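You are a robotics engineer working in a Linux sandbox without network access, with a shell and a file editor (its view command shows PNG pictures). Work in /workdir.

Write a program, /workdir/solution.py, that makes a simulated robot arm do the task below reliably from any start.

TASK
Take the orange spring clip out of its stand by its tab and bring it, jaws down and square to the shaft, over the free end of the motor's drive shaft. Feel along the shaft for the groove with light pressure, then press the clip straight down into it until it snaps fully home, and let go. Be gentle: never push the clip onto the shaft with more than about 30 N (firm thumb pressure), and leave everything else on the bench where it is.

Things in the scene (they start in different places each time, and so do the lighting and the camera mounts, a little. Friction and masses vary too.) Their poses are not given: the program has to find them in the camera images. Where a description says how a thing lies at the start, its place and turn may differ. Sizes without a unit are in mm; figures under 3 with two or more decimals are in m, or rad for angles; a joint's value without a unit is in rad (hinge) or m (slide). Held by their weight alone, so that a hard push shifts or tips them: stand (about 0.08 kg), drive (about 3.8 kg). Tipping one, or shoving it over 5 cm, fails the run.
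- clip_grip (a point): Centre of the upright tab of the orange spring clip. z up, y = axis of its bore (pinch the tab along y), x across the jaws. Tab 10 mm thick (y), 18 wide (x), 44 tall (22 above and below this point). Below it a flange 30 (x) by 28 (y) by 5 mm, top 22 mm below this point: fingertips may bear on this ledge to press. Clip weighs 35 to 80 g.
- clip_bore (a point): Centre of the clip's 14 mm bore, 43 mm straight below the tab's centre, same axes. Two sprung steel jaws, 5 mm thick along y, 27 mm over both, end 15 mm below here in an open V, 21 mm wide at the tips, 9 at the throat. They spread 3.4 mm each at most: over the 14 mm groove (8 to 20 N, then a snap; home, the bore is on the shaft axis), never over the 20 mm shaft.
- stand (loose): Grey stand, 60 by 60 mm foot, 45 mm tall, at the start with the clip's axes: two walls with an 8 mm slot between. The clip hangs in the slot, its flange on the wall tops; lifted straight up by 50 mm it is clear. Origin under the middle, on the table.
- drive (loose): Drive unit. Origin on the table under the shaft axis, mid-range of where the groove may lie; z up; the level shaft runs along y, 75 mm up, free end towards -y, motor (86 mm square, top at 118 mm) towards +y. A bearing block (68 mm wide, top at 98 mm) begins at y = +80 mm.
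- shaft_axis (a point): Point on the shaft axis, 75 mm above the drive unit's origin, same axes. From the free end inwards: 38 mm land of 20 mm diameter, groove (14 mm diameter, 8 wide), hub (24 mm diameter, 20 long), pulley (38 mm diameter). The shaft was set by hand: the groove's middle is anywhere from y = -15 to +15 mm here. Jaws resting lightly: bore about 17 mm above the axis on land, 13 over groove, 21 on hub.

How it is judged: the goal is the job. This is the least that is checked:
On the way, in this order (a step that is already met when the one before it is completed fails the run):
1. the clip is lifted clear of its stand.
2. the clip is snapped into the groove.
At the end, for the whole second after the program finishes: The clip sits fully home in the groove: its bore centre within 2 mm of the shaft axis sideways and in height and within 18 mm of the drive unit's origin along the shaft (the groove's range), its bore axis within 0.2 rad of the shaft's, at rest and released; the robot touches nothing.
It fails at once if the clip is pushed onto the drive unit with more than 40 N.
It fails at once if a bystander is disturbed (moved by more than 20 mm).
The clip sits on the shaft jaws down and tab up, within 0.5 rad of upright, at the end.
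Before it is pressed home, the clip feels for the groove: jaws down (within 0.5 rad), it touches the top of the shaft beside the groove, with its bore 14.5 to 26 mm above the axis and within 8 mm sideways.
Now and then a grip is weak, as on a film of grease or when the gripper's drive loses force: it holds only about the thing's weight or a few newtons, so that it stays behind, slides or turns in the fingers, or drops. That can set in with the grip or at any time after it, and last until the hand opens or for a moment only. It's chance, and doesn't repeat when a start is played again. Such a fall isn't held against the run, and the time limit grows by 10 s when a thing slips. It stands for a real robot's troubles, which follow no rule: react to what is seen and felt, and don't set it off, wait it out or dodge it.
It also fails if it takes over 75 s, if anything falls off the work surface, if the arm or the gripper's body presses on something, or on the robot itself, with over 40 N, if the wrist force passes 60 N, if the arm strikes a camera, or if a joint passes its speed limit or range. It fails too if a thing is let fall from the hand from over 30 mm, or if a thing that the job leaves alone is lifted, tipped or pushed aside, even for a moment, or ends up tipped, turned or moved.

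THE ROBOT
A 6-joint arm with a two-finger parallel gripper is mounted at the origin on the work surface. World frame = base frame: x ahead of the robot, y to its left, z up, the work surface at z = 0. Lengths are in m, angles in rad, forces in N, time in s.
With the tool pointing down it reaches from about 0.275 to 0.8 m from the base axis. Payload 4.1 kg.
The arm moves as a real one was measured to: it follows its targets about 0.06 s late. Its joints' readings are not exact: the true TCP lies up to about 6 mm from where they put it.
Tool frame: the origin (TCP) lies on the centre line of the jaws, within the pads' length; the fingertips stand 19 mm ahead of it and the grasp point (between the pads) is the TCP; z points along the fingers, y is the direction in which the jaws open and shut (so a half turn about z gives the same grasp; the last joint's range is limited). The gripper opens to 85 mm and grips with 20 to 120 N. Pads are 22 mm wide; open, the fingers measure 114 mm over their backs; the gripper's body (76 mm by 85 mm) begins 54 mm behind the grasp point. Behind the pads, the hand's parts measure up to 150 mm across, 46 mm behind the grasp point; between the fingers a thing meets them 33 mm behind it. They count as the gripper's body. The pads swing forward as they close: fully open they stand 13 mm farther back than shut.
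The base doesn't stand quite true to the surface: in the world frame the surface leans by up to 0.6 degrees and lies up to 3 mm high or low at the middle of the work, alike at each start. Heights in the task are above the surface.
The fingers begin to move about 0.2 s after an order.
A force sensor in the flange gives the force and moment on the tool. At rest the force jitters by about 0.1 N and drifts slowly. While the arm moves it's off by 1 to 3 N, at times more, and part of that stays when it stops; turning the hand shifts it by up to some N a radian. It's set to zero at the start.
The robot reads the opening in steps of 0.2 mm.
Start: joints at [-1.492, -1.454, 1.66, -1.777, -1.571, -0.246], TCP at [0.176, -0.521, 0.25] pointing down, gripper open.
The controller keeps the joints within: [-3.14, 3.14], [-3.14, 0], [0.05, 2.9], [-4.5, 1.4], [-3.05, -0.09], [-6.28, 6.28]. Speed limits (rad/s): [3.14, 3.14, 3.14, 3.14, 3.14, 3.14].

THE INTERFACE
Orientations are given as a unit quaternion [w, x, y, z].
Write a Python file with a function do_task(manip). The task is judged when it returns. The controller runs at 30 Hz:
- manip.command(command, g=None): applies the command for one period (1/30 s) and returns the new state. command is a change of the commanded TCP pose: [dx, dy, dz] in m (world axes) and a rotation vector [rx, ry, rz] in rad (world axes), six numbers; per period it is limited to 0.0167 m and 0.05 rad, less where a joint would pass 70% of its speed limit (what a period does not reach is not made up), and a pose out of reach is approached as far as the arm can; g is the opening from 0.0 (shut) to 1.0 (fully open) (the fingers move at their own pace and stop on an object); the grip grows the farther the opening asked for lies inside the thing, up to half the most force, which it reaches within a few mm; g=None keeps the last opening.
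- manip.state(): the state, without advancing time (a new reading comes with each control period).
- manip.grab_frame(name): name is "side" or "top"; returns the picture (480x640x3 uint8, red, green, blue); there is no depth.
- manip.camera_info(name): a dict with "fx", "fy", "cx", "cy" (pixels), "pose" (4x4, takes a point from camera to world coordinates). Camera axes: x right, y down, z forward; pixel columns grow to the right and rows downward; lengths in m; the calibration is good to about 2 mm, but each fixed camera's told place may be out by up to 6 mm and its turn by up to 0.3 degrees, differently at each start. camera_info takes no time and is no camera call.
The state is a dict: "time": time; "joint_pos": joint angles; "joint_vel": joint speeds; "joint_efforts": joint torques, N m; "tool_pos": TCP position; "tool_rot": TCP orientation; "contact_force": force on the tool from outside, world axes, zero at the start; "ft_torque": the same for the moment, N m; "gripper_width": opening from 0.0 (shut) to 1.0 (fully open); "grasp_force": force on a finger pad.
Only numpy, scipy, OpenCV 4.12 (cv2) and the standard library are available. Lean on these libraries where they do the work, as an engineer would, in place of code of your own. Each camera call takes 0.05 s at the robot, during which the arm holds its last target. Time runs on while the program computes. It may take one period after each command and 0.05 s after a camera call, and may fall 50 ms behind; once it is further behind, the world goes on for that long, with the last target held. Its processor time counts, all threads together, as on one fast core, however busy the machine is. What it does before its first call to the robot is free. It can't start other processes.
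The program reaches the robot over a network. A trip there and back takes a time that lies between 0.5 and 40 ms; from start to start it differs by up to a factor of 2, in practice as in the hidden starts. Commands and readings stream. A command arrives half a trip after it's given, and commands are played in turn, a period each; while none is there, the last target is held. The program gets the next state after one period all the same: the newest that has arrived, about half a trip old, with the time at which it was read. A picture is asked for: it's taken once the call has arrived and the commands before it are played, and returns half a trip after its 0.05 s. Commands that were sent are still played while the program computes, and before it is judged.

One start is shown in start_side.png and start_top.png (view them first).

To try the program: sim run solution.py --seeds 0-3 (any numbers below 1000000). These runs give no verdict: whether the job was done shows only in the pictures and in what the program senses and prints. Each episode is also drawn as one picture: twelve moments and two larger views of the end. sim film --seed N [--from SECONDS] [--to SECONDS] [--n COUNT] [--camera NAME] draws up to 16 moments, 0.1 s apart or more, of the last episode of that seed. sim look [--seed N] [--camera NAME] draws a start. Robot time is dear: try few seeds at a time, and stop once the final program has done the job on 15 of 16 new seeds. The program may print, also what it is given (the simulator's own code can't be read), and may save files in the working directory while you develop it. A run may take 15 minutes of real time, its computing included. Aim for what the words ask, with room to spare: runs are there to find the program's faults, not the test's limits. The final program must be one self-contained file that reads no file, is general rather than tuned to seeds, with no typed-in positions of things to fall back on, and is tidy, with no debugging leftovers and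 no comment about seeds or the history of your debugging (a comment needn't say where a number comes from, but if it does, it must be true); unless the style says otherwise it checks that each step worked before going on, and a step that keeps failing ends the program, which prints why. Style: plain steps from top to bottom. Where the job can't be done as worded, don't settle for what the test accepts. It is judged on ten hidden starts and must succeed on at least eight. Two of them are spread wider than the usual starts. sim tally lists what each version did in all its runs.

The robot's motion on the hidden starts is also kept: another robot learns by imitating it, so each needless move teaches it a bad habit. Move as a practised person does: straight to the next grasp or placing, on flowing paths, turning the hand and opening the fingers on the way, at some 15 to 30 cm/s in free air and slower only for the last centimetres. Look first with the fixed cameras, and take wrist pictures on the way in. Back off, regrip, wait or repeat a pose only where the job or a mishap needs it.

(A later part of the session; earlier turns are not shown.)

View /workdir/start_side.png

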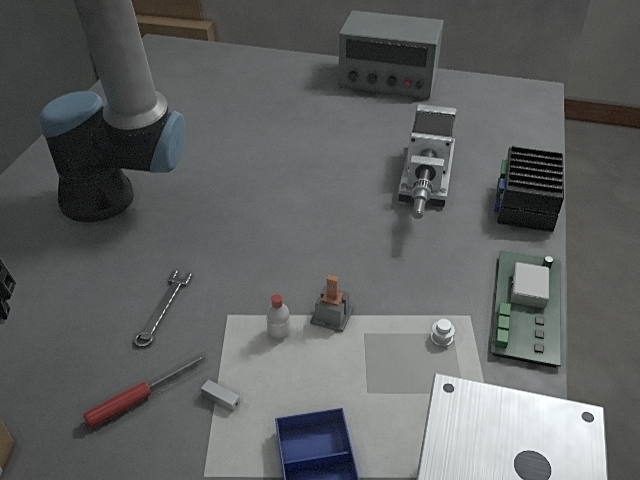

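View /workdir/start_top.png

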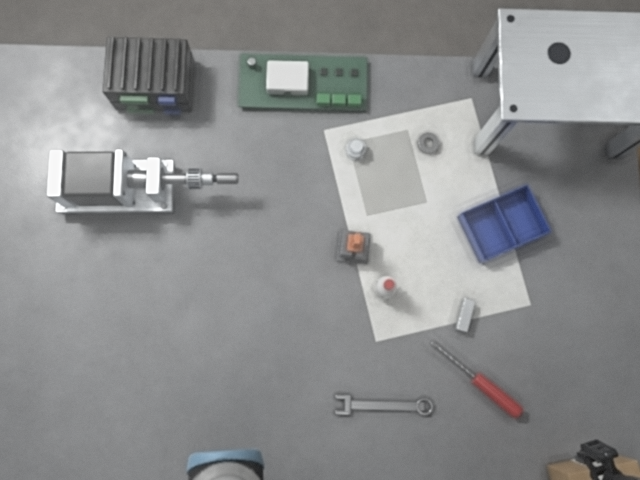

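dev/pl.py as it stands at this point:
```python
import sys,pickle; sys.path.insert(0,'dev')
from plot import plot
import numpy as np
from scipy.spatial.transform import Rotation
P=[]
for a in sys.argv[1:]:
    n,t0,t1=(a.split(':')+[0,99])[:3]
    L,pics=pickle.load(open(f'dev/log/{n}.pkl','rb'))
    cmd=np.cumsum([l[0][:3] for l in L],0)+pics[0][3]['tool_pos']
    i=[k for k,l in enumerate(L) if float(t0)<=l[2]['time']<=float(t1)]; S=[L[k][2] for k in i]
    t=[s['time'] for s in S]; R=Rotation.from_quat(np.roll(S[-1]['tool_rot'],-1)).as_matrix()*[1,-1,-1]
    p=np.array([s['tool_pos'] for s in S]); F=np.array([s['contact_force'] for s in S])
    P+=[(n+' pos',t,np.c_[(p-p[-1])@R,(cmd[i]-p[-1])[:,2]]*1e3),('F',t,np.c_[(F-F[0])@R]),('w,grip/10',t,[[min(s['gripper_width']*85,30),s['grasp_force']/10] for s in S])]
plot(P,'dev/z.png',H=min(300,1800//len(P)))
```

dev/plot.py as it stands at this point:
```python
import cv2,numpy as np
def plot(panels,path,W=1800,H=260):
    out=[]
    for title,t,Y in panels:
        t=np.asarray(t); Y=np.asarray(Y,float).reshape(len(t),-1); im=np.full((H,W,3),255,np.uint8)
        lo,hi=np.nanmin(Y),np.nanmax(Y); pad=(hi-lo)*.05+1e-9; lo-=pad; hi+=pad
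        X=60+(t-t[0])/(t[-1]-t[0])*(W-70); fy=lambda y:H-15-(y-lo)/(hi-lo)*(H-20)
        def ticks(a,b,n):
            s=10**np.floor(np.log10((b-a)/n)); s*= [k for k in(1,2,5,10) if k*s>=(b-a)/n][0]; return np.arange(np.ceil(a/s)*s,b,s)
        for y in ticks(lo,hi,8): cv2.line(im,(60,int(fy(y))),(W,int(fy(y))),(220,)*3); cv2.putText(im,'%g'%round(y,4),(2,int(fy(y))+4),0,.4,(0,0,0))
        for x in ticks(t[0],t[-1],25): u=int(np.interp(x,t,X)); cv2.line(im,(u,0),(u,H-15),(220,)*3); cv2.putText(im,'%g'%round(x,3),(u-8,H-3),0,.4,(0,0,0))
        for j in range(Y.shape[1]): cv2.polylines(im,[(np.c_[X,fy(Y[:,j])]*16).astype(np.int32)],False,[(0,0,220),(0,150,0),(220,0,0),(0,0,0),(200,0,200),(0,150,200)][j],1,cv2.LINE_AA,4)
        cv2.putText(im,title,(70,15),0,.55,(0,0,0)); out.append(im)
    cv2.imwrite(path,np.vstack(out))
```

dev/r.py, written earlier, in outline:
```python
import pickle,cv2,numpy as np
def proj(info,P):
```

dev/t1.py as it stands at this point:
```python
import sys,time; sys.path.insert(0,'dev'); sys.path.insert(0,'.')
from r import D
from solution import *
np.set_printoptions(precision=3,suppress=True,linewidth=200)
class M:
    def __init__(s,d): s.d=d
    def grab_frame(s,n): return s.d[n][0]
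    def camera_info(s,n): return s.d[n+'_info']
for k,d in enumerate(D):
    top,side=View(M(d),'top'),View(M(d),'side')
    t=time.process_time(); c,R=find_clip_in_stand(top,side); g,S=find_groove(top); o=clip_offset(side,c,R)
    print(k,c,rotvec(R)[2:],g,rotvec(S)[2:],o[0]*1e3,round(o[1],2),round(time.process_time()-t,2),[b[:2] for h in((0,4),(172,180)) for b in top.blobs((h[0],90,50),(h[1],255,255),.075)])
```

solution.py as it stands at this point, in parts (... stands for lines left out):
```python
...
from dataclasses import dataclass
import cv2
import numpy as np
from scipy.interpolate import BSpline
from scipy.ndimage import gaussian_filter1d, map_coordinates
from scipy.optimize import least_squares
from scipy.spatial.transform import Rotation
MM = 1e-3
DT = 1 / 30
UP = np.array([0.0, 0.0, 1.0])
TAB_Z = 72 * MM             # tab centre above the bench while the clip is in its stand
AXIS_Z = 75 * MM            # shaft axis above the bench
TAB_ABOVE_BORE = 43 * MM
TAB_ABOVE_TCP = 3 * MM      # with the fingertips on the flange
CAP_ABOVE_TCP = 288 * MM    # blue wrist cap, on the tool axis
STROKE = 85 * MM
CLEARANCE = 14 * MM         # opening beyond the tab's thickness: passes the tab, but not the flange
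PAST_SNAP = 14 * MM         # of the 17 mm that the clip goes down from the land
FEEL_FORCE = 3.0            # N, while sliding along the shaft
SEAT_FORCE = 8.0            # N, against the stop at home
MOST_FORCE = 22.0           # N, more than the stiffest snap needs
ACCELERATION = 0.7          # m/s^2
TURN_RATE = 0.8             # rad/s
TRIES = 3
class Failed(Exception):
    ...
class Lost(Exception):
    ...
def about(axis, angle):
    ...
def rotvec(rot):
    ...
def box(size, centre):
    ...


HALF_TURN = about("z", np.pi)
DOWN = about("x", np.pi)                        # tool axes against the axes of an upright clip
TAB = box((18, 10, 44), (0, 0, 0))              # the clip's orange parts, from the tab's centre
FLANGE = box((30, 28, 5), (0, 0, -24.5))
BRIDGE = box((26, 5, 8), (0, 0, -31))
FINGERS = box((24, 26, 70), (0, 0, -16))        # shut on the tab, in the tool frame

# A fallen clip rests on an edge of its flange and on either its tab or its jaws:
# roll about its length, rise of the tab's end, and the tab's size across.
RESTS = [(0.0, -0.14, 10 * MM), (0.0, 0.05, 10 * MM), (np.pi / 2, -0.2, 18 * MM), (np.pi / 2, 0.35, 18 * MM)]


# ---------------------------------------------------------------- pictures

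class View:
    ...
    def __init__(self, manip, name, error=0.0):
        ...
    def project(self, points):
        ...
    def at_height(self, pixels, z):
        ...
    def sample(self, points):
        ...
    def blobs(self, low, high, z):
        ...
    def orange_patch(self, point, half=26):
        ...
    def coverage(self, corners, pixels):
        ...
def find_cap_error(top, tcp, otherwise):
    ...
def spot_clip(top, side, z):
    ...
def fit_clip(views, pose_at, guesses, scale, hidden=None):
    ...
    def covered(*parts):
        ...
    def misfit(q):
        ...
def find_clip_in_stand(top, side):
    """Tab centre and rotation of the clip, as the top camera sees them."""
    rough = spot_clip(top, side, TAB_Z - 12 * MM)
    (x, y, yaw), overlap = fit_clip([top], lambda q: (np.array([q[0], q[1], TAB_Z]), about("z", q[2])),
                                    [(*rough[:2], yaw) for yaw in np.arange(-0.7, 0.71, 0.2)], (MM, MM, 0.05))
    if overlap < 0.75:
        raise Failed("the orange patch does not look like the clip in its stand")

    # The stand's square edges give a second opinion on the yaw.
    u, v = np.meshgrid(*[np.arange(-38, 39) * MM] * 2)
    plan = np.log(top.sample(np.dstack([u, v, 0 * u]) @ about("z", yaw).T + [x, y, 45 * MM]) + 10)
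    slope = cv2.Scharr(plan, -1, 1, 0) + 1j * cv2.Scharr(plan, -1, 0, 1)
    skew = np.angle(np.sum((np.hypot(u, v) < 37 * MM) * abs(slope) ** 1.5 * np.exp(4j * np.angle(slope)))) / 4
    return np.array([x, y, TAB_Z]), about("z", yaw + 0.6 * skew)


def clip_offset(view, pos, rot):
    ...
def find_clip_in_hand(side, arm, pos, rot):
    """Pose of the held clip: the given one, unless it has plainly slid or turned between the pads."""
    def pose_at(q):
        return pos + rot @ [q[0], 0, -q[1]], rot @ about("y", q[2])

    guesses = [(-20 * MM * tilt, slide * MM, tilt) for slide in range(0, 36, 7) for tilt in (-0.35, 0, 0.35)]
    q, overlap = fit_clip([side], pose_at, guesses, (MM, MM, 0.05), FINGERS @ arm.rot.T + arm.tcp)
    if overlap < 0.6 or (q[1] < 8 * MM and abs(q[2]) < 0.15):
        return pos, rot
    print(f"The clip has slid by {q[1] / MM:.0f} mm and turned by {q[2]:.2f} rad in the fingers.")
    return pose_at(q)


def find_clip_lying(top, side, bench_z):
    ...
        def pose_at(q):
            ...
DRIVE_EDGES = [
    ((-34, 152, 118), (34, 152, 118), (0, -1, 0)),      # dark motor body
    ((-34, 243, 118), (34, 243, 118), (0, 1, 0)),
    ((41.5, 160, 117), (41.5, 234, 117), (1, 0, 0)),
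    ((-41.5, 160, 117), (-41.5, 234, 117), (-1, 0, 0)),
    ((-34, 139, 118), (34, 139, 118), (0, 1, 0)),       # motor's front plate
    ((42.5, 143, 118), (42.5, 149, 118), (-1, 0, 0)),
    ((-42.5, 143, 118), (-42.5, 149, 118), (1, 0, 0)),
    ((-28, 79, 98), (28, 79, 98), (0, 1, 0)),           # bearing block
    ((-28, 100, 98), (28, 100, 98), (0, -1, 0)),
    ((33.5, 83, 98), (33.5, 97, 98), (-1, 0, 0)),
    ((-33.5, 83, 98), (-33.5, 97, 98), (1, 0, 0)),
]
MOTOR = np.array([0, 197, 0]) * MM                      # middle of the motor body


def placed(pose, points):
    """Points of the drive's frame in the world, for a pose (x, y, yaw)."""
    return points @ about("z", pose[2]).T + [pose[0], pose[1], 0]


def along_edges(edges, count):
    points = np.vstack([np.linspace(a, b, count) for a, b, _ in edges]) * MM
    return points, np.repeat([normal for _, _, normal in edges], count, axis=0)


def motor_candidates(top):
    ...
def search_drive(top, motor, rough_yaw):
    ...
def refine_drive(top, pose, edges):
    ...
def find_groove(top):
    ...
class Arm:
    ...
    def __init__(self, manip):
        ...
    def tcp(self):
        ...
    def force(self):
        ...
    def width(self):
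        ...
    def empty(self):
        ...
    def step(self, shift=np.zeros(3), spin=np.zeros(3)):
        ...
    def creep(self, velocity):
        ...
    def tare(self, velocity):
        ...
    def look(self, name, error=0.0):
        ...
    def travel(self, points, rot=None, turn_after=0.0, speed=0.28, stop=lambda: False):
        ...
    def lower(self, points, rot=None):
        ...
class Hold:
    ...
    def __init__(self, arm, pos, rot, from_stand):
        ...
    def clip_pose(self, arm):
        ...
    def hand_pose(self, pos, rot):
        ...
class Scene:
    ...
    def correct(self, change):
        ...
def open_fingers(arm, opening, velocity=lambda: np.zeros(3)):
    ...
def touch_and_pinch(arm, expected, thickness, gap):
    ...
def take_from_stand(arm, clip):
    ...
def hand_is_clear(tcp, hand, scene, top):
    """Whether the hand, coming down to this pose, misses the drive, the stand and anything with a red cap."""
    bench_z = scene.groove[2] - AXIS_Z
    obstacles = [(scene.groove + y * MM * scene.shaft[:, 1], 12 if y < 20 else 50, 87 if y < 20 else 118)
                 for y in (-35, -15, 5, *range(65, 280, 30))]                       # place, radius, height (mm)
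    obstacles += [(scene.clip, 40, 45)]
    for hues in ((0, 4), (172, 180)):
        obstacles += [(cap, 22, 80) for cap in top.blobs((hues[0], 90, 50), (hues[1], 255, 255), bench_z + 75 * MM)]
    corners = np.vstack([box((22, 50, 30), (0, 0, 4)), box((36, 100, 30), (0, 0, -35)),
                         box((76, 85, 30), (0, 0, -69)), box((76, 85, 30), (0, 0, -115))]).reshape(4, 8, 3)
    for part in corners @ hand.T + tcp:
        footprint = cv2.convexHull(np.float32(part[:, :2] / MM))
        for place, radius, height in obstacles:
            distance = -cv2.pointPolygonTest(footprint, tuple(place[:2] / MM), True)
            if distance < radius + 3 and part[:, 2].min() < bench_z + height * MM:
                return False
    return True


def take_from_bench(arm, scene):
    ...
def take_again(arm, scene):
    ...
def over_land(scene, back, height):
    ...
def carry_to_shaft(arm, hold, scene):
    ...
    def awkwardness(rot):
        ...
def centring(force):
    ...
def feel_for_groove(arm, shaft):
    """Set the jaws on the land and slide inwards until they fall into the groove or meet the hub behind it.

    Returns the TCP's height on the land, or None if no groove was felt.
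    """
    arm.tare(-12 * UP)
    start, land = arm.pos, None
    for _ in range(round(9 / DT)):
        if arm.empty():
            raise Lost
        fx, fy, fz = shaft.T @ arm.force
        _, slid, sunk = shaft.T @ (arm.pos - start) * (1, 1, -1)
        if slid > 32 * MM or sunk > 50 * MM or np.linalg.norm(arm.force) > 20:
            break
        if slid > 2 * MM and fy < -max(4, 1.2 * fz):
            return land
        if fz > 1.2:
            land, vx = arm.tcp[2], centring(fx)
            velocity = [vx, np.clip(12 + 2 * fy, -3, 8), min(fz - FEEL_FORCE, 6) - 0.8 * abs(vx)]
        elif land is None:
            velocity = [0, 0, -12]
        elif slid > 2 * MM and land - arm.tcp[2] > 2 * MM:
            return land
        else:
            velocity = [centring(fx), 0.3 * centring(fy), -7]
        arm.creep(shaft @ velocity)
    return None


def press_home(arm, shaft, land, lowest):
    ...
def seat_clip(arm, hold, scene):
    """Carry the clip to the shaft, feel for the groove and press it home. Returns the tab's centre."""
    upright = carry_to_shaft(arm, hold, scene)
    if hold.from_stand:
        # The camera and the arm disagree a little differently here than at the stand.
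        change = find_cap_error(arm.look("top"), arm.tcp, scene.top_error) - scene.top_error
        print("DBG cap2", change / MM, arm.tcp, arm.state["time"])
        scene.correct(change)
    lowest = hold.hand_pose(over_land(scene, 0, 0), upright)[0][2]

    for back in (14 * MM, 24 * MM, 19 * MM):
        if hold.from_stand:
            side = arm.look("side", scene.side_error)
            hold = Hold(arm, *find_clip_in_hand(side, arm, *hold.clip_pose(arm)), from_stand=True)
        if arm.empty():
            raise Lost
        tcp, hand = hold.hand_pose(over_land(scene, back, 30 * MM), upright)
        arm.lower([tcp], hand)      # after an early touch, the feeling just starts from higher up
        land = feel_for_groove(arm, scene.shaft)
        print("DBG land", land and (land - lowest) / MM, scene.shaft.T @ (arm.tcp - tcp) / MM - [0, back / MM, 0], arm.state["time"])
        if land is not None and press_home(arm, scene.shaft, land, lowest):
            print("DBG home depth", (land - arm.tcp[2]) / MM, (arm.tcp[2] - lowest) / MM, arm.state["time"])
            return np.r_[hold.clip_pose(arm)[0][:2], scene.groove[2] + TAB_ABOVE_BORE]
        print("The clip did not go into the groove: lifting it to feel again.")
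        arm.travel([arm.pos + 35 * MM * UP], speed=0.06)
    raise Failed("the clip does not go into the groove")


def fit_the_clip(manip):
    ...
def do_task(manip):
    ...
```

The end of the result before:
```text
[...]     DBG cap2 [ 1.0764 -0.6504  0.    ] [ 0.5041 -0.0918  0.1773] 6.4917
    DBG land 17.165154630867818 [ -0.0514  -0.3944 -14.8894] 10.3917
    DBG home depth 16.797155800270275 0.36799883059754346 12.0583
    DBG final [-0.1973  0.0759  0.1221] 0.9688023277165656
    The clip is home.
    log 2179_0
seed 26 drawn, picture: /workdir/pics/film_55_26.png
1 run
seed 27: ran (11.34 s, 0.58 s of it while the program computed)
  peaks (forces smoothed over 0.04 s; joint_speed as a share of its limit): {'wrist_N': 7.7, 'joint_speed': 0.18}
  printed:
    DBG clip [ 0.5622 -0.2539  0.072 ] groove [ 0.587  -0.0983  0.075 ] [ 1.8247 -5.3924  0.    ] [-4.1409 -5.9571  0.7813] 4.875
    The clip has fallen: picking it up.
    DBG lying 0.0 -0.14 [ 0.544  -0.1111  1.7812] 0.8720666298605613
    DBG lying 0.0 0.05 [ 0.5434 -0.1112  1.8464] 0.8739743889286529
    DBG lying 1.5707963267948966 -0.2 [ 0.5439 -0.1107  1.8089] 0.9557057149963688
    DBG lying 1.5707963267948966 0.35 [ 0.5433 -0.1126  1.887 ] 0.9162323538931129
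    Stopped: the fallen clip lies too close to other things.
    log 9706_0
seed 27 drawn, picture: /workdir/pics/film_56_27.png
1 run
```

```bash
cd /workdir; python3 dev/pl.py 8438_0:7:13.5 2179_0:7:12.6; python3 - <<'E'
import sys,pickle; sys.path.insert(0,'dev')
from plot import plot; import numpy as np
P=[]
for n in('1474_0','8983_0'):
    L,_=pickle.load(open(f'dev/log/{n}.pkl','rb')); t=np.array([l[2]['time'] for l in L]); p=np.array([l[2]['tool_pos'] for l in L])
    k=np.r_[True,np.diff(t)>0]; t,p=t[k],p[k]
    P+=[('speed',t[1:],np.linalg.norm(np.diff(p,axis=0),axis=1)/np.diff(t)),('z',t,p[:,2])]
plot(P,'dev/z2.png',H=220)
E
```

View /workdir/dev/z.png

View /workdir/dev/z2.png

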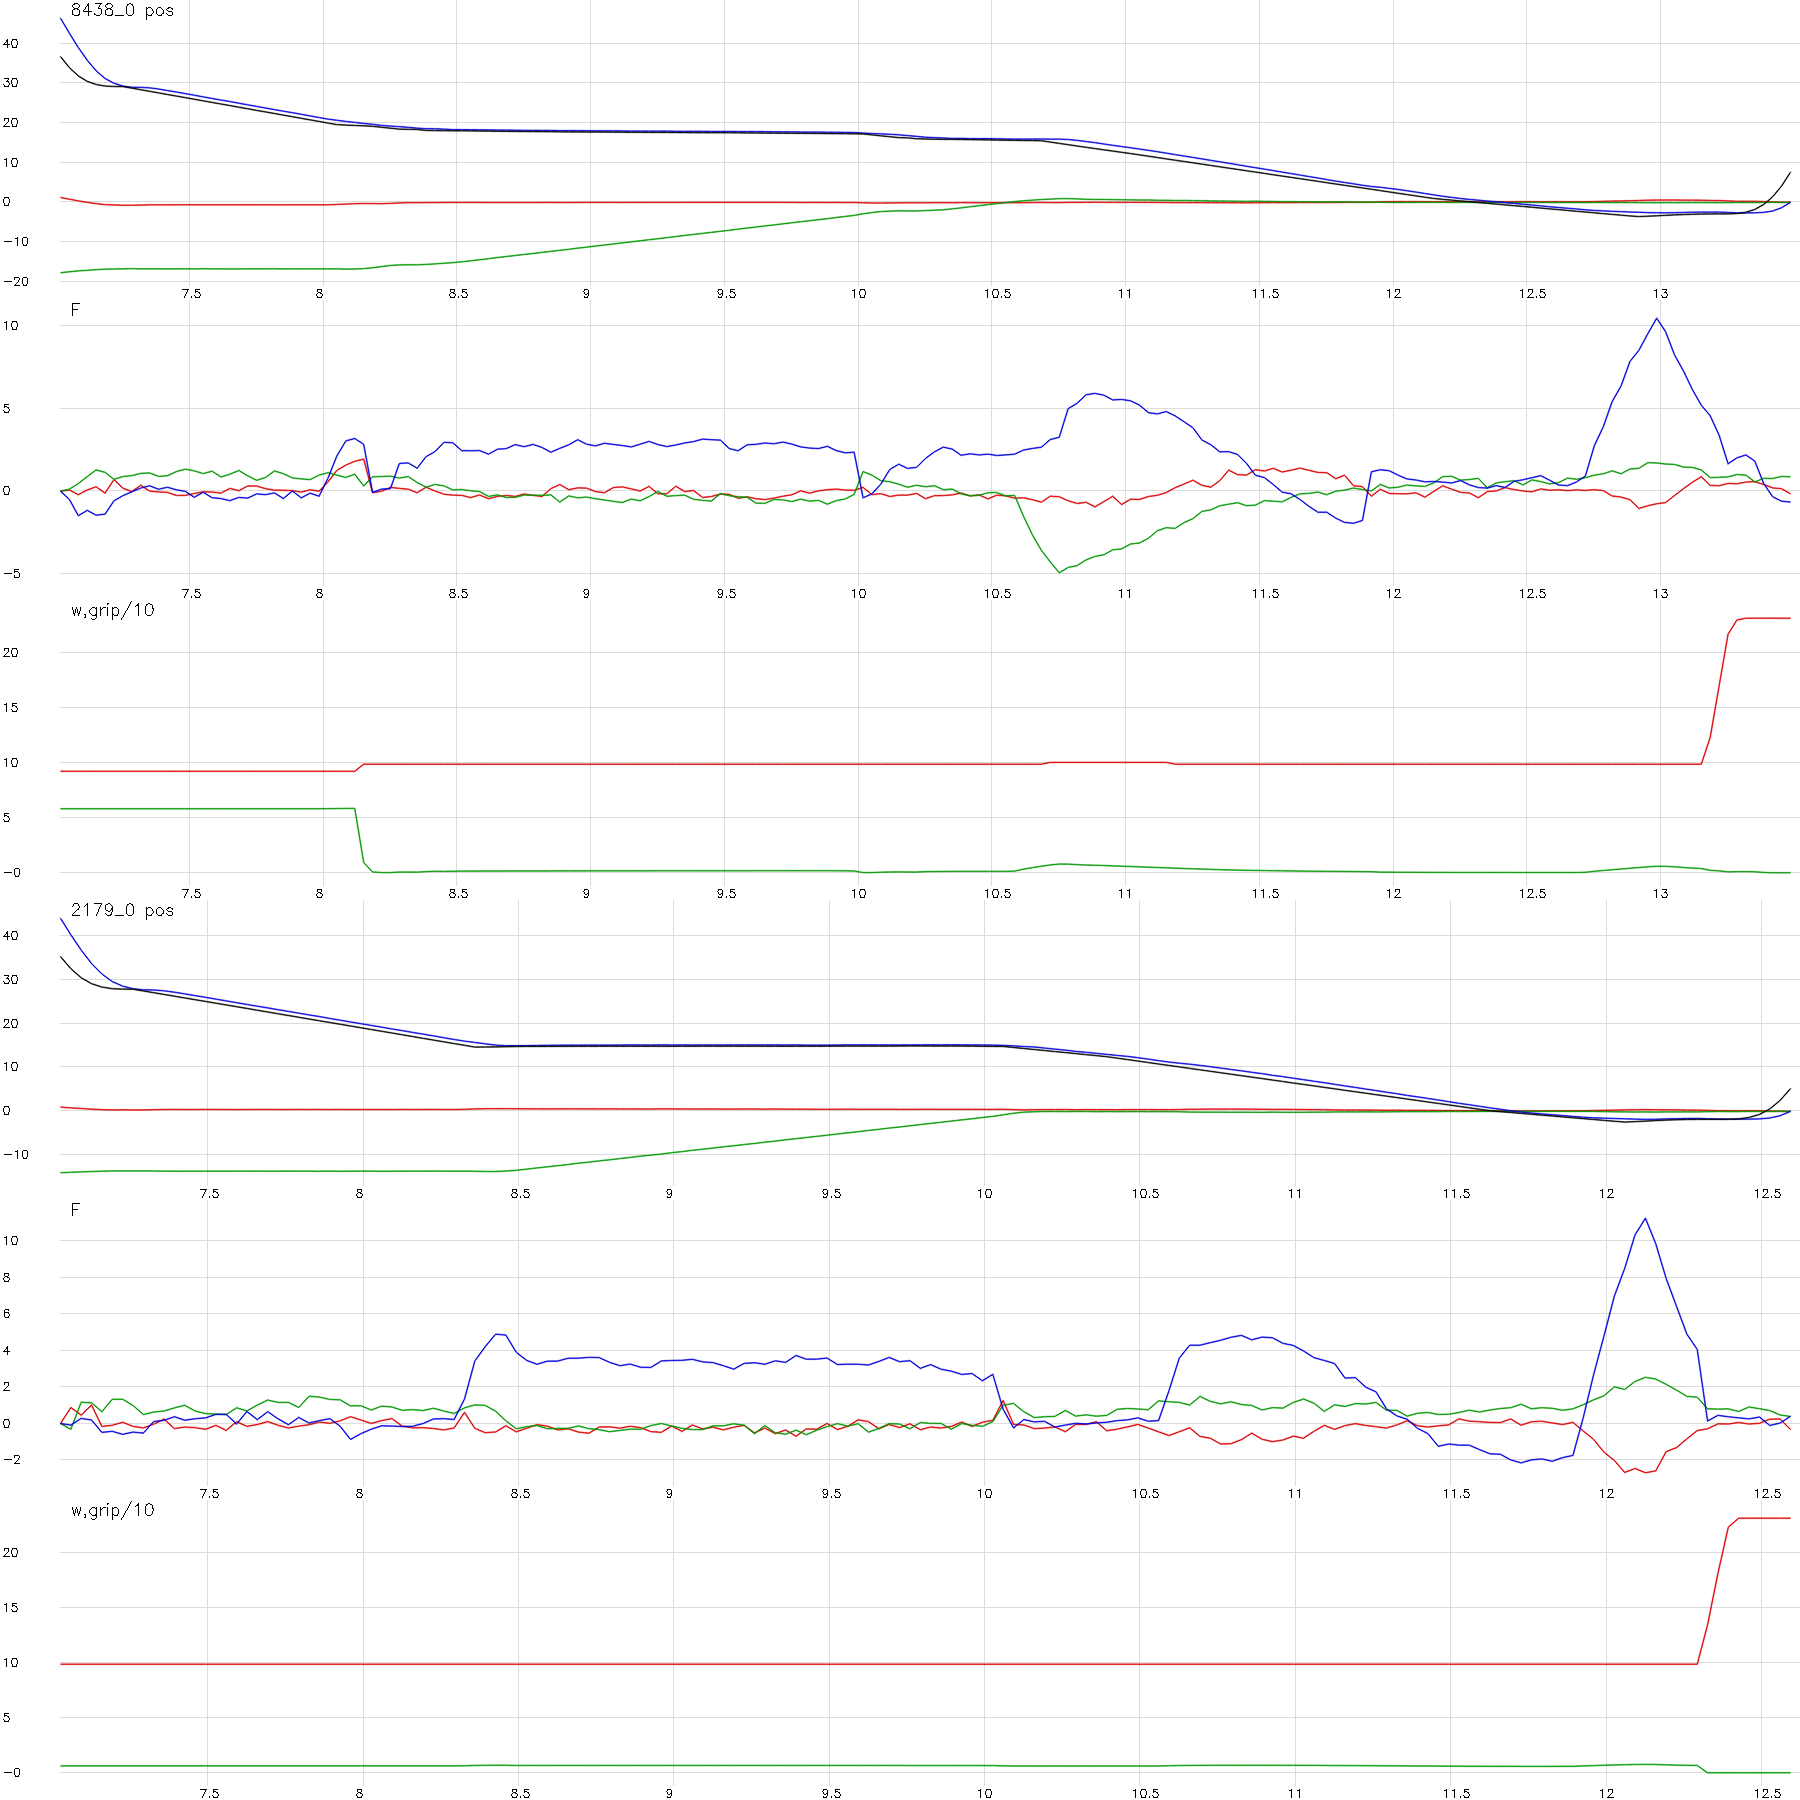

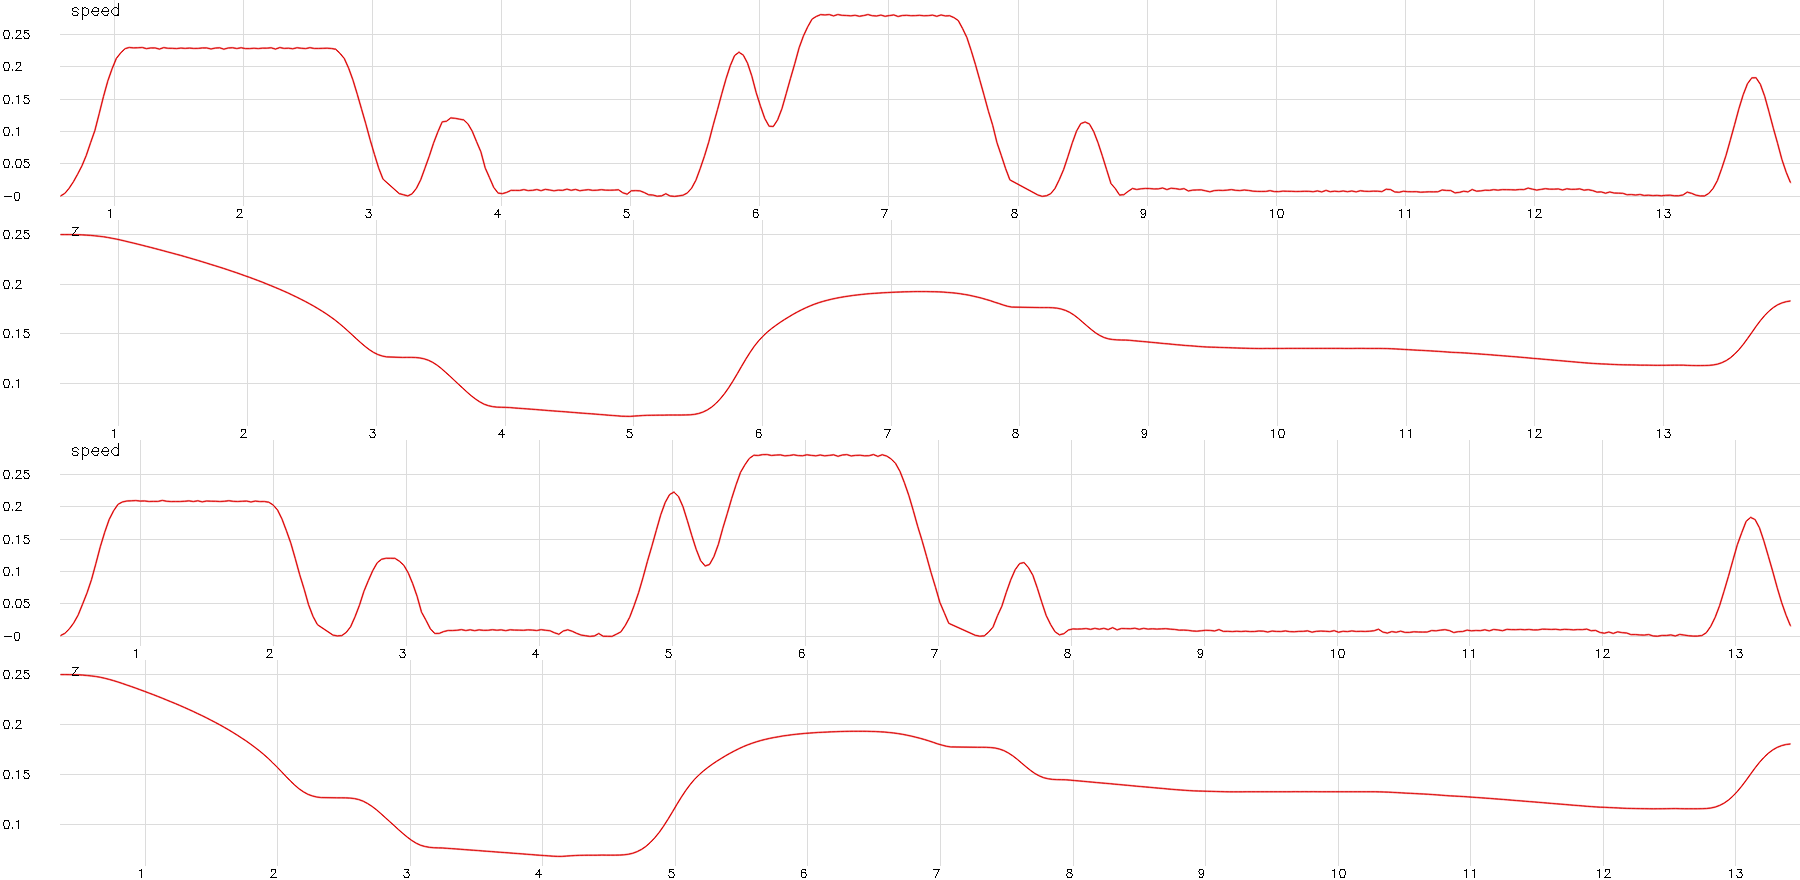

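```bash
cd /workdir; cat > dev/t6.py <<'E'
import sys,glob,pickle; sys.path.insert(0,'dev'); sys.path.insert(0,'.')
from r import D
from solution import *
np.set_printoptions(precision=2,suppress=True,linewidth=200)
class M:
    def __init__(s,f,i): s.f,s.i=f,i
    def grab_frame(s,n): return s.f
    def camera_info(s,n): return s.i
V=[[View(M(d[c][0],d[c+'_info']),c) for c in('top','side')] for d in D]
def slot(v,c,R):
    p=np.array([[[[e*x,y,45] for x in (17,19,21)] for y in (-8,0,8)] for e in(-1,1)])*MM
    g=np.log(v.sample(p@R.T+[c[0],c[1],c[2]-TAB_Z])+10).mean(2)
    return (np.minimum(g[:,0],g[:,2])-g[:,1])
for k,(top,side) in enumerate(V):
    c,R=find_clip_in_stand(top,side); R2=R@about('z',np.pi/2)
    print(k,rotvec(R)[2:],slot(top,c,R),slot(top,c,R2),round(slot(top,c,R).sum()-slot(top,c,R2).sum(),2), 'side overlap %.3f %.3f'%(clip_offset(side,c,R)[1],clip_offset(side,c,R2)[1]))
E
OPENBLAS_NUM_THREADS=1 python3 dev/t6.py
```

```text
0 [0.03] [0.71 0.21] [-0.03  0.  ] 0.94 side overlap 0.948 0.934
1 [0.03] [ 0.1 -0.2] [-0.07  0.01] -0.04 side overlap 0.959 0.944
2 [-0.2] [ 0.3  -0.38] [ 0.03 -0.04] -0.07 side overlap 0.931 0.923
3 [0.26] [0.28 0.1 ] [-0.02 -0.  ] 0.41 side overlap 0.909 0.913
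4 [0.37] [0.25 0.41] [-0.06 -0.04] 0.76 side overlap 0.984 0.946
5 [-0.44] [ 0.28 -0.21] [-0.16  0.01] 0.22 side overlap 0.823 0.812
6 [0.18] [0.16 0.2 ] [-0.02 -0.  ] 0.38 side overlap 0.961 0.942
7 [0.27] [0.47 0.12] [-0.03 -0.  ] 0.62 side overlap 0.954 0.939
8 [-0.37] [0.67 0.08] [-0.01 -0.07] 0.83 side overlap 0.992 0.977
9 [-0.46] [ 0.61 -0.38] [-0.19 -0.02] 0.44 side overlap 0.970 0.957
10 [-0.09] [0.17 0.08] [-0.02 -0.03] 0.3 side overlap 0.985 0.967
11 [0.44] [0.42 0.28] [-0.11 -0.05] 0.86 side overlap 0.984 0.936
12 [0.4] [0.45 0.25] [-0.05  0.  ] 0.75 side overlap 0.988 0.959
13 [0.43] [0.39 0.06] [-0.12 -0.02] 0.58 side overlap 0.923 0.908
14 [-0.02] [ 0.47 -0.1 ] [-0.03 -0.02] 0.42 side overlap 0.940 0.938
15 [-0.01] [0.12 0.29] [-0.03 -0.13] 0.57 side overlap 0.988 0.971
16 [-0.46] [ 0.6  -0.23] [-0.02  0.01] 0.38 side overlap 0.981 0.965
17 [0.2] [0.34 0.14] [ 0.03 -0.01] 0.46 side overlap 0.913 0.892
18 [-0.01] [0.32 0.22] [-0.04 -0.02] 0.61 side overlap 0.913 0.911
19 [-0.21] [ 0.79 -0.03] [-0.01  0.08] 0.7 side overlap 0.985 0.969
20 [0.14] [0.35 0.03] [-0.02 -0.  ] 0.4 side overlap 0.951 0.936
21 [0.47] [0.38 0.21] [-0.04 -0.01] 0.64 side overlap 0.941 0.922
22 [-0.43] [ 0.29 -0.32] [-0.12 -0.03] 0.12 side overlap 0.977 0.955
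23 [0.18] [0.43 0.02] [ 0.   -0.16] 0.6 side overlap 0.985 0.945
```

```bash
cd /workdir; python3 - <<'E'
s=open('solution.py').read()
s=s.replace('''    return np.array([x, y, TAB_Z]), about("z", yaw + 0.6 * skew)
''','''    yaw += 0.6 * skew

    # The flange is nearly square, so at a large yaw the stand's dark slot decides between two quarter turns.
    def slot_contrast(angle):
        ends = np.array([[[[end * a, b, 45] for a in (17, 19, 21)] for b in (-8, 0, 8)] for end in (-1, 1)]) * MM
        left, middle, right = np.log(top.sample(placed((x, y, angle), ends)) + 10).mean(axis=2).T
        return np.max(np.minimum(left, right) - middle)

    if abs(yaw) > 0.55:
        yaw = max((yaw, yaw - np.sign(yaw) * np.pi / 2), key=slot_contrast)
    return np.array([x, y, TAB_Z]), about("z", yaw)
''')
s=s.replace('''np.dstack([u, v, 0 * u]) @ about("z", yaw).T + [x, y, 45 * MM]''','''placed((x, y, yaw), np.dstack([u, v, np.full_like(u, 45 * MM)]))''')
pl='''def placed(pose, points):
    """Points of the drive's frame in the world, for a pose (x, y, yaw)."""
    return points @ about("z", pose[2]).T + [pose[0], pose[1], 0]


'''
s=s.replace(pl,'').replace('def box(',pl.replace("Points of the drive's frame in the world, for a pose (x, y, yaw).","World places of the points of a thing that stands on the bench at a pose (x, y, yaw).")+'def box(')
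s=s.replace('''            print("DBG home depth", (land - arm.tcp[2]) / MM, (arm.tcp[2] - lowest) / MM, arm.state["time"])
''','''            print(f"The clip went {(land - arm.tcp[2]) / MM:.1f} mm down from the land to a hard stop.")
''')
s='\n'.join(l for l in s.split('\n') if 'DBG' not in l)
s=s.replace('''    corners = np.vstack([box((22, 50, 30), (0, 0, 4)), box((36, 100, 30), (0, 0, -35)),
                         box((76, 85, 30), (0, 0, -69)), box((76, 85, 30), (0, 0, -115))]).reshape(4, 8, 3)
    for part in corners @ hand.T + tcp:''','''    for part in HAND @ hand.T + tcp:''')
s=s.replace('''in the tool frame
''','''in the tool frame
HAND = np.array([box((22, 50, 30), (0, 0, 4)), box((36, 100, 30), (0, 0, -35)),         # pads, links, body
                 box((76, 85, 30), (0, 0, -69)), box((76, 85, 30), (0, 0, -115))])
''',1)
s=s.replace('''        change = find_cap_error(arm.look("top"), arm.tcp, scene.top_error) - scene.top_error
        scene.correct(change)''','''        scene.correct(find_cap_error(arm.look("top"), arm.tcp, scene.top_error) - scene.top_error)''')
s=s.replace("_, slid, sunk = shaft.T @ (arm.pos - start) * (1, 1, -1)","slid, sunk = shaft[:, 1] @ (arm.pos - start), start[2] - arm.pos[2]")
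s=s.replace('''        if slid > 2 * MM and fy < -max(4, 1.2 * fz):
''','''        if slid > 2 * MM and fy < -max(4, 1.2 * fz):        # against the hub
''').replace('''        if fz > 1.2:
''','''        if fz > 1.2:                                        # touching: slide on, centring the jaws' V
''').replace('''        elif land is None:
''','''        elif land is None:                                  # not yet down
''').replace('''land - arm.tcp[2] > 2 * MM:
''','''land - arm.tcp[2] > 2 * MM:  # sinking freely
''').replace('''        else:
            velocity''','''        else:                                               # touch lost: follow down
            velocity''')
open('solution.py','w').write(s)
E
OPENBLAS_NUM_THREADS=1 python3 dev/t1.py | cut -c1-75 | head -6
python3 - <<'E'
# large-yaw check: rotate the told camera poses about the clip, which turns the stand in the world
import sys; sys.path.insert(0,'dev')
from r import D
from solution import *
class M:
    def __init__(s,f,i): s.f,s.i=f,i
    def grab_frame(s,n): return s.f
    def camera_info(s,n): return s.i
bad=0;n=0
for k,d in enumerate(D):
    V=[View(M(d[c][0],d[c+'_info']),c) for c in('top','side')]; c,R=find_clip_in_stand(*V); y0=rotvec(R)[2]
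    for y in(-.9,-.75,.65,.8):
        W=[View(M(d[c_][0],d[c_+'_info']),c_) for c_ in('top','side')]; Q=about('z',y-y0)
        for v in W: v.rot=Q@v.rot; v.eye=c+Q@(v.eye-c)
        e=rotvec(find_clip_in_stand(*W)[1])[2]-y; n+=1
        if abs(e)>.1: bad+=1; print(k,y,e)
print(bad,n)
E
awk 'length>120' solution.py; sed -n '/the arm$/,$p' solution.py | sed -n '105,400p'
```

```text
0 [ 0.493 -0.141  0.072] [0.034] [0.533 0.037 0.075] [-0.292] [-5.463 -2.23
1 [ 0.623 -0.22   0.072] [0.031] [0.579 0.195 0.075] [0.277] [ 6.07  -8.066
2 [ 0.657 -0.212  0.072] [-0.203] [0.519 0.124 0.075] [-0.236] [-0.808 -0.7
3 [ 0.425 -0.193  0.072] [0.257] [0.443 0.113 0.075] [0.051] [ 3.653  0.145
4 [ 0.507 -0.224  0.072] [0.373] [0.637 0.111 0.075] [-0.253] [ 2.203 -1.49
5 [ 0.542 -0.296  0.072] [-0.441] [0.63  0.082 0.075] [-0.126] [ 1.579 -1.9
0 96
        self.from_stand = from_stand

    def clip_pose(self, arm):
        return arm.tcp + arm.rot @ self.pos, arm.rot @ self.rot

    def hand_pose(self, pos, rot):
        """TCP position and rotation that put the clip at the given pose."""
        hand = rot @ self.rot.T
        return pos - hand @ self.pos, hand


@dataclass
class Scene:
    """What is known of the bench, in the arm's own readings."""
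    clip: np.ndarray            # tab centre and axes of the clip in its stand
    stand: np.ndarray
    groove: np.ndarray          # middle of the groove and axes of the shaft
    shaft: np.ndarray
    top_error: np.ndarray
    side_error: np.ndarray

    def correct(self, change):
        """Allow for a change in how the cameras and the arm's readings disagree."""
        self.groove = self.groove - change
        self.top_error, self.side_error = self.top_error + change, self.side_error + change


# ---------------------------------------------------------------- taking the clip

def open_fingers(arm, opening, velocity=lambda: np.zeros(3)):
    arm.opening = opening
    for _ in range(30):
        arm.creep(velocity())
        if arm.width > opening - 3 * MM:
            return
    raise Failed("the fingers do not open")


def touch_and_pinch(arm, expected, thickness, gap):
    """Bring the fingertips down beside the tab until they touch, and pinch it a gap above that."""
    if not arm.lower([expected + 40 * MM * UP, expected + 8 * MM * UP]):
        raise Failed("the fingers met something on the way down to the tab")
    arm.tare(-10 * UP)
    while arm.force[2] < 2:
        if arm.pos[2] < expected[2] - 12 * MM:
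            raise Failed("the fingertips found nothing beside the tab")
        arm.creep(-10 * UP)
    height = arm.tcp[2] + gap
    for _ in range(TRIES):
        arm.opening = 0.0
        for period in range(24):
            arm.step(0.5 * (height - arm.pos[2]) * UP)
            if period > 5 and arm.state["grasp_force"] > 40:
                break
        arm.step()
        if arm.state["grasp_force"] > 30 and abs(arm.width - thickness) < 4 * MM:
            return
        print("The grip is poor: taking it again.")
        open_fingers(arm, thickness + CLEARANCE)
    raise Failed("the fingers get no firm grip on the tab")


def take_from_stand(arm, clip):
    """From above: pinch the tab with the fingertips at the flange."""
    touch_and_pinch(arm, clip - TAB_ABOVE_TCP * UP, 10 * MM, gap=1 * MM)
    return Hold(arm, arm.pos + TAB_ABOVE_TCP * UP, arm.rot @ DOWN, from_stand=True)


def hand_is_clear(tcp, hand, scene, top):
    """Whether the hand, coming down to this pose, misses the drive, the stand and anything with a red cap."""
    bench_z = scene.groove[2] - AXIS_Z
    obstacles = [(scene.groove + y * MM * scene.shaft[:, 1], 12 if y < 20 else 50, 87 if y < 20 else 118)
                 for y in (-35, -15, 5, *range(65, 280, 30))]                       # place, radius, height (mm)
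    obstacles += [(scene.clip, 40, 45)]
    for hues in ((0, 4), (172, 180)):
        obstacles += [(cap, 22, 80) for cap in top.blobs((hues[0], 90, 50), (hues[1], 255, 255), bench_z + 75 * MM)]
    for part in HAND @ hand.T + tcp:
        footprint = cv2.convexHull(np.float32(part[:, :2] / MM))
        for place, radius, height in obstacles:
            distance = -cv2.pointPolygonTest(footprint, tuple(place[:2] / MM), True)
            if distance < radius + 3 and part[:, 2].min() < bench_z + height * MM:
                return False
    return True


def take_from_bench(arm, scene):
    """Pinch the tab of the lying clip, with the hand leaning over the tab's end as far as there is room."""
    arm.travel([arm.pos + 50 * MM * UP, arm.start[0]], arm.start[1])    # out of the top camera's way
    top, side = arm.look("top", scene.top_error), arm.look("side", scene.side_error)
    bench_z = scene.groove[2] - AXIS_Z
    pos, rot, thickness = find_clip_lying(top, side, bench_z)
    heading = np.arctan2(rot[1, 2], rot[0, 2])
    for lean in (0.6, 0.45, 0.3):
        hand = about("z", heading) @ about("y", lean) @ DOWN
        tcp = np.r_[(pos + 6 * MM * rot[:, 2])[:2], bench_z + (18 * np.cos(lean) + 11 * np.sin(lean)) * MM]
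        if hand_is_clear(tcp, hand, scene, top):
            break
    else:
        raise Failed("the fallen clip lies too close to other things")
    hand = min((hand, hand @ HALF_TURN), key=lambda r: np.linalg.norm(rotvec(r @ arm.rot.T)))
    arm.opening = thickness + CLEARANCE + 4 * MM
    arm.travel([tcp + 220 * MM * UP, tcp + 130 * MM * UP], hand)
    touch_and_pinch(arm, tcp, thickness, gap=2 * MM)
    return Hold(arm, pos, rot, from_stand=False)


def take_again(arm, scene):
    """Find the clip that the fingers have lost, and take it from where it is."""
    open_fingers(arm, 10 * MM + CLEARANCE)
    offset, overlap = clip_offset(arm.look("side", scene.side_error), scene.clip, scene.stand)
    if overlap < 0.75 or np.linalg.norm(offset) > 6 * MM:
        print("The clip has fallen: picking it up.")
        return take_from_bench(arm, scene)
    print("The clip has stayed in its stand: taking it again.")
    clip = scene.clip + scene.stand[:, 0] * (offset @ scene.stand[:, 0])
    arm.travel([clip + 75 * MM * UP, clip + 55 * MM * UP], scene.stand @ DOWN)
    return take_from_stand(arm, clip)


# ---------------------------------------------------------------- fitting the clip

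def over_land(scene, back, height):
    """Tab centre when the bore is this far before the groove and above the shaft's axis."""
    return scene.groove + scene.shaft @ [0, -back, height + TAB_ABOVE_BORE]


def carry_to_shaft(arm, hold, scene):
    """Lift the clip straight up and bring it upright over the land. Returns the clip's axes there."""
    hover = over_land(scene, 14 * MM, 62 * MM)

    def awkwardness(rot):
        """The clip fits either way round: keep the wrist off the motor and in easy reach, and turn little."""
        tcp, hand = hold.hand_pose(hover, rot)
        wrist = tcp - 0.26 * hand[:, 2]
        return (3 * (wrist - tcp) @ scene.shaft[:, 1] + abs(np.hypot(*wrist[:2]) - 0.55)
                + 0.01 * np.linalg.norm(rotvec(hand @ arm.rot.T)))

    upright = min((scene.shaft, scene.shaft @ HALF_TURN), key=awkwardness)
    tcp, hand = hold.hand_pose(hover, upright)
    high = np.r_[arm.pos[:2], tcp[2] + 10 * MM]
    straight = high[2] - arm.pos[2] - 40 * MM
    if not arm.travel([high - 70 * MM * UP, high, tcp + 20 * MM * UP, tcp], hand, straight, stop=arm.empty):
        raise Lost
    return upright


def centring(force):
    """Velocity (mm/s) that gives way to a sideways force, ignoring the sensor's noise."""
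    return np.clip(2.5 * (force - np.clip(force, -0.3, 0.3)), -6, 6)


def feel_for_groove(arm, shaft):
    """Set the jaws on the land and slide inwards until they fall into the groove or meet the hub behind it.

    Returns the TCP's height on the land, or None if no groove was felt.
    """
    arm.tare(-12 * UP)
    start, land = arm.pos, None
    for _ in range(round(9 / DT)):
        if arm.empty():
            raise Lost
        fx, fy, fz = shaft.T @ arm.force
        slid, sunk = shaft[:, 1] @ (arm.pos - start), start[2] - arm.pos[2]
        if slid > 32 * MM or sunk > 50 * MM or np.linalg.norm(arm.force) > 20:
            break
        if slid > 2 * MM and fy < -max(4, 1.2 * fz):        # against the hub
            return land
        if fz > 1.2:                                        # touching: slide on, centring the jaws' V
            land, vx = arm.tcp[2], centring(fx)
            velocity = [vx, np.clip(12 + 2 * fy, -3, 8), min(fz - FEEL_FORCE, 6) - 0.8 * abs(vx)]
        elif land is None:                                  # not yet down
            velocity = [0, 0, -12]
        elif slid > 2 * MM and land - arm.tcp[2] > 2 * MM:  # sinking freely
            return land
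        else:                                               # touch lost: follow down
            velocity = [centring(fx), 0.3 * centring(fy), -7]
        arm.creep(shaft @ velocity)
    return None


def press_home(arm, shaft, land, lowest):
    """Press straight down, giving way sideways, to the hard stop after the snap. True if the clip is home.

    lowest is the TCP's height with the clip home and pushed up against the fingertips. Well above it, a clip
    sliding between the pads could feign the depth, so there only the snap and a firm stop count.
    """
    peak, snapped = 0.0, False
    for _ in range(round(10 / DT)):
        if arm.empty():
            raise Lost
        fx, fy, fz = shaft.T @ arm.force
        peak = max(peak, fz)
        snapped = snapped or (peak > 3 and fz < peak - 2.5)
        deep = land - arm.tcp[2] > PAST_SNAP
        if deep and fz > SEAT_FORCE and arm.tcp[2] < lowest + 6 * MM:
            return True
        if fz > MOST_FORCE or arm.tcp[2] < lowest - 10 * MM:
            return deep and snapped and fz > MOST_FORCE
        speed = np.interp(fz, (5, 12), (6 if deep else 10, 3))
        arm.creep(shaft @ [0.4 * centring(fx), 0.3 * centring(fy), -speed])
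    return False


def seat_clip(arm, hold, scene):
    """Carry the clip to the shaft, feel for the groove and press it home. Returns the tab's centre."""
    upright = carry_to_shaft(arm, hold, scene)
    if hold.from_stand:
        # The camera and the arm disagree a little differently here than at the stand.
        scene.correct(find_cap_error(arm.look("top"), arm.tcp, scene.top_error) - scene.top_error)
    lowest = hold.hand_pose(over_land(scene, 0, 0), upright)[0][2]

    for back in (14 * MM, 24 * MM, 19 * MM):
        if hold.from_stand:
            side = arm.look("side", scene.side_error)
            hold = Hold(arm, *find_clip_in_hand(side, arm, *hold.clip_pose(arm)), from_stand=True)
        if arm.empty():
            raise Lost
        tcp, hand = hold.hand_pose(over_land(scene, back, 30 * MM), upright)
        arm.lower([tcp], hand)      # after an early touch, the feeling just starts from higher up
        land = feel_for_groove(arm, scene.shaft)
        if land is not None and press_home(arm, scene.shaft, land, lowest):
            print(f"The clip went {(land - arm.tcp[2]) / MM:.1f} mm down from the land to a hard stop.")
            return np.r_[hold.clip_pose(arm)[0][:2], scene.groove[2] + TAB_ABOVE_BORE]
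        print("The clip did not go into the groove: lifting it to feel again.")
        arm.travel([arm.pos + 35 * MM * UP], speed=0.06)
    raise Failed("the clip does not go into the groove")


def fit_the_clip(manip):
    # 1. Find the clip and the groove.
    top, side = View(manip, "top"), View(manip, "side")
    clip, stand = find_clip_in_stand(top, side)
    groove, shaft = find_groove(top)
    clip_from_side = clip + clip_offset(side, clip, stand)[0]

    # 2. Go above the clip. There the wrist cap shows how the top camera and the arm disagree.
    arm = Arm(manip)
    arm.opening = 10 * MM + CLEARANCE
    arm.travel([clip + 120 * MM * UP, clip + 55 * MM * UP], stand @ DOWN)
    top_error = find_cap_error(arm.look("top"), arm.tcp, np.zeros(3))

    # 3. Take the clip. The height of its flange, felt on the way, corrects that of the shaft.
    hold = take_from_stand(arm, clip - top_error)
    clip, _ = hold.clip_pose(arm)
    groove = groove - top_error + (clip[2] - TAB_Z) * UP
    scene = Scene(clip, stand, groove, shaft, top_error, side_error=clip_from_side - clip)

    # 4. Carry it over, feel for the groove and press it home; take it again if it slips out.
    for losses in range(1, TRIES + 1):
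        try:
            seated = seat_clip(arm, hold, scene)
            break
        except Lost:
            if losses == TRIES:
                raise Failed("the clip keeps slipping out of the fingers") from None
        hold = take_again(arm, scene)

    # 5. Ease off, let go and draw back.
    open_fingers(arm, hold.width + CLEARANCE, lambda: np.clip(0.5 * (arm.force[2] - 3), 0, 6) * UP)
    arm.travel([arm.pos - 65 * MM * arm.rot[:, 2]])

    # 6. See that the clip has stayed, upright.
    offset, overlap = clip_offset(arm.look("side", scene.side_error), seated, shaft)
    if overlap < 0.7 or np.linalg.norm(offset) > 10 * MM:
        raise Failed("the released clip is not seen upright in the groove")
    print("The clip is home.")


def do_task(manip):
    try:
        fit_the_clip(manip)
    except Failed as why:
        print(f"Stopped: {why}.")
```

```bash
cd /workdir; python3 - <<'E'
s=open('solution.py').read()
s=s.replace('''    if overlap < 0.6 or (q[1]''','''    if overlap < 0.3 and arm.state["grasp_force"] < 20:
        raise Lost
    if overlap < 0.6 or (q[1]''').replace("np.linalg.norm(offset) > 6 * MM","np.linalg.norm(offset) > 10 * MM")
open('solution.py','w').write(s)
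E
sim run solution.py --seeds 1000-1007 | tee dev/f1.txt
```

```text
seed 1000: ran (14.88 s, 0.62 s of it while the program computed)
  peaks (forces smoothed over 0.04 s; joint_speed as a share of its limit): {'wrist_N': 9.92, 'joint_speed': 0.21}
  printed:
    The clip went 17.0 mm down from the land to a hard stop.
    The clip is home.
seed 1001: ran (14.77 s, 0.33 s of it while the program computed)
  peaks (forces smoothed over 0.04 s; joint_speed as a share of its limit): {'wrist_N': 10.31, 'joint_speed': 0.21}
  printed:
    The clip went 17.0 mm down from the land to a hard stop.
    The clip is home.
seed 1002: ran (15.11 s, 0.62 s of it while the program computed)
  peaks (forces smoothed over 0.04 s; joint_speed as a share of its limit): {'wrist_N': 16.42, 'joint_speed': 0.29}
  printed:
    The clip went 14.0 mm down from the land to a hard stop.
    The clip is home.
seed 1003: ran (14.85 s, 0.29 s of it while the program computed)
  peaks (forces smoothed over 0.04 s; joint_speed as a share of its limit): {'wrist_N': 14.93, 'joint_speed': 0.41}
  printed:
    The clip went 16.9 mm down from the land to a hard stop.
    The clip is home.
seed 1004: ran (14.8 s, 0.34 s of it while the program computed)
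  peaks (forces smoothed over 0.04 s; joint_speed as a share of its limit): {'wrist_N': 12.5, 'joint_speed': 0.19}
  printed:
    The clip went 16.9 mm down from the land to a hard stop.
    The clip is home.
seed 1005: ran (14.96 s, 0.24 s of it while the program computed)
  peaks (forces smoothed over 0.04 s; joint_speed as a share of its limit): {'wrist_N': 10.14, 'joint_speed': 0.18}
  printed:
    The clip went 17.1 mm down from the land to a hard stop.
    The clip is home.
seed 1006: ran (18.77 s, 0.49 s of it while the program computed)
  peaks (forces smoothed over 0.04 s; joint_speed as a share of its limit): {'wrist_N': 10.6, 'joint_speed': 0.28}
  printed:
    The clip has stayed in its stand: taking it again.
    The clip went 16.7 mm down from the land to a hard stop.
    The clip is home.
seed 1007: ran (14.37 s, 0.48 s of it while the program computed)
  peaks (forces smoothed over 0.04 s; joint_speed as a share of its limit): {'wrist_N': 15.0, 'joint_speed': 0.2}
  printed:
    The clip went 14.1 mm down from the land to a hard stop.
    The clip is home.
seed 1000 drawn, picture: /workdir/pics/film_64_1000.png
seed 1001 drawn, picture: /workdir/pics/film_64_1001.png
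seed 1002 drawn, picture: /workdir/pics/film_64_1002.png
seed 1003 drawn, picture: /workdir/pics/film_64_1003.png
seed 1004 drawn, picture: /workdir/pics/film_64_1004.png
seed 1005 drawn, picture: /workdir/pics/film_64_1005.png
seed 1006 drawn, picture: /workdir/pics/film_64_1006.png
seed 1007 drawn, picture: /workdir/pics/film_64_1007.png
8 run
```

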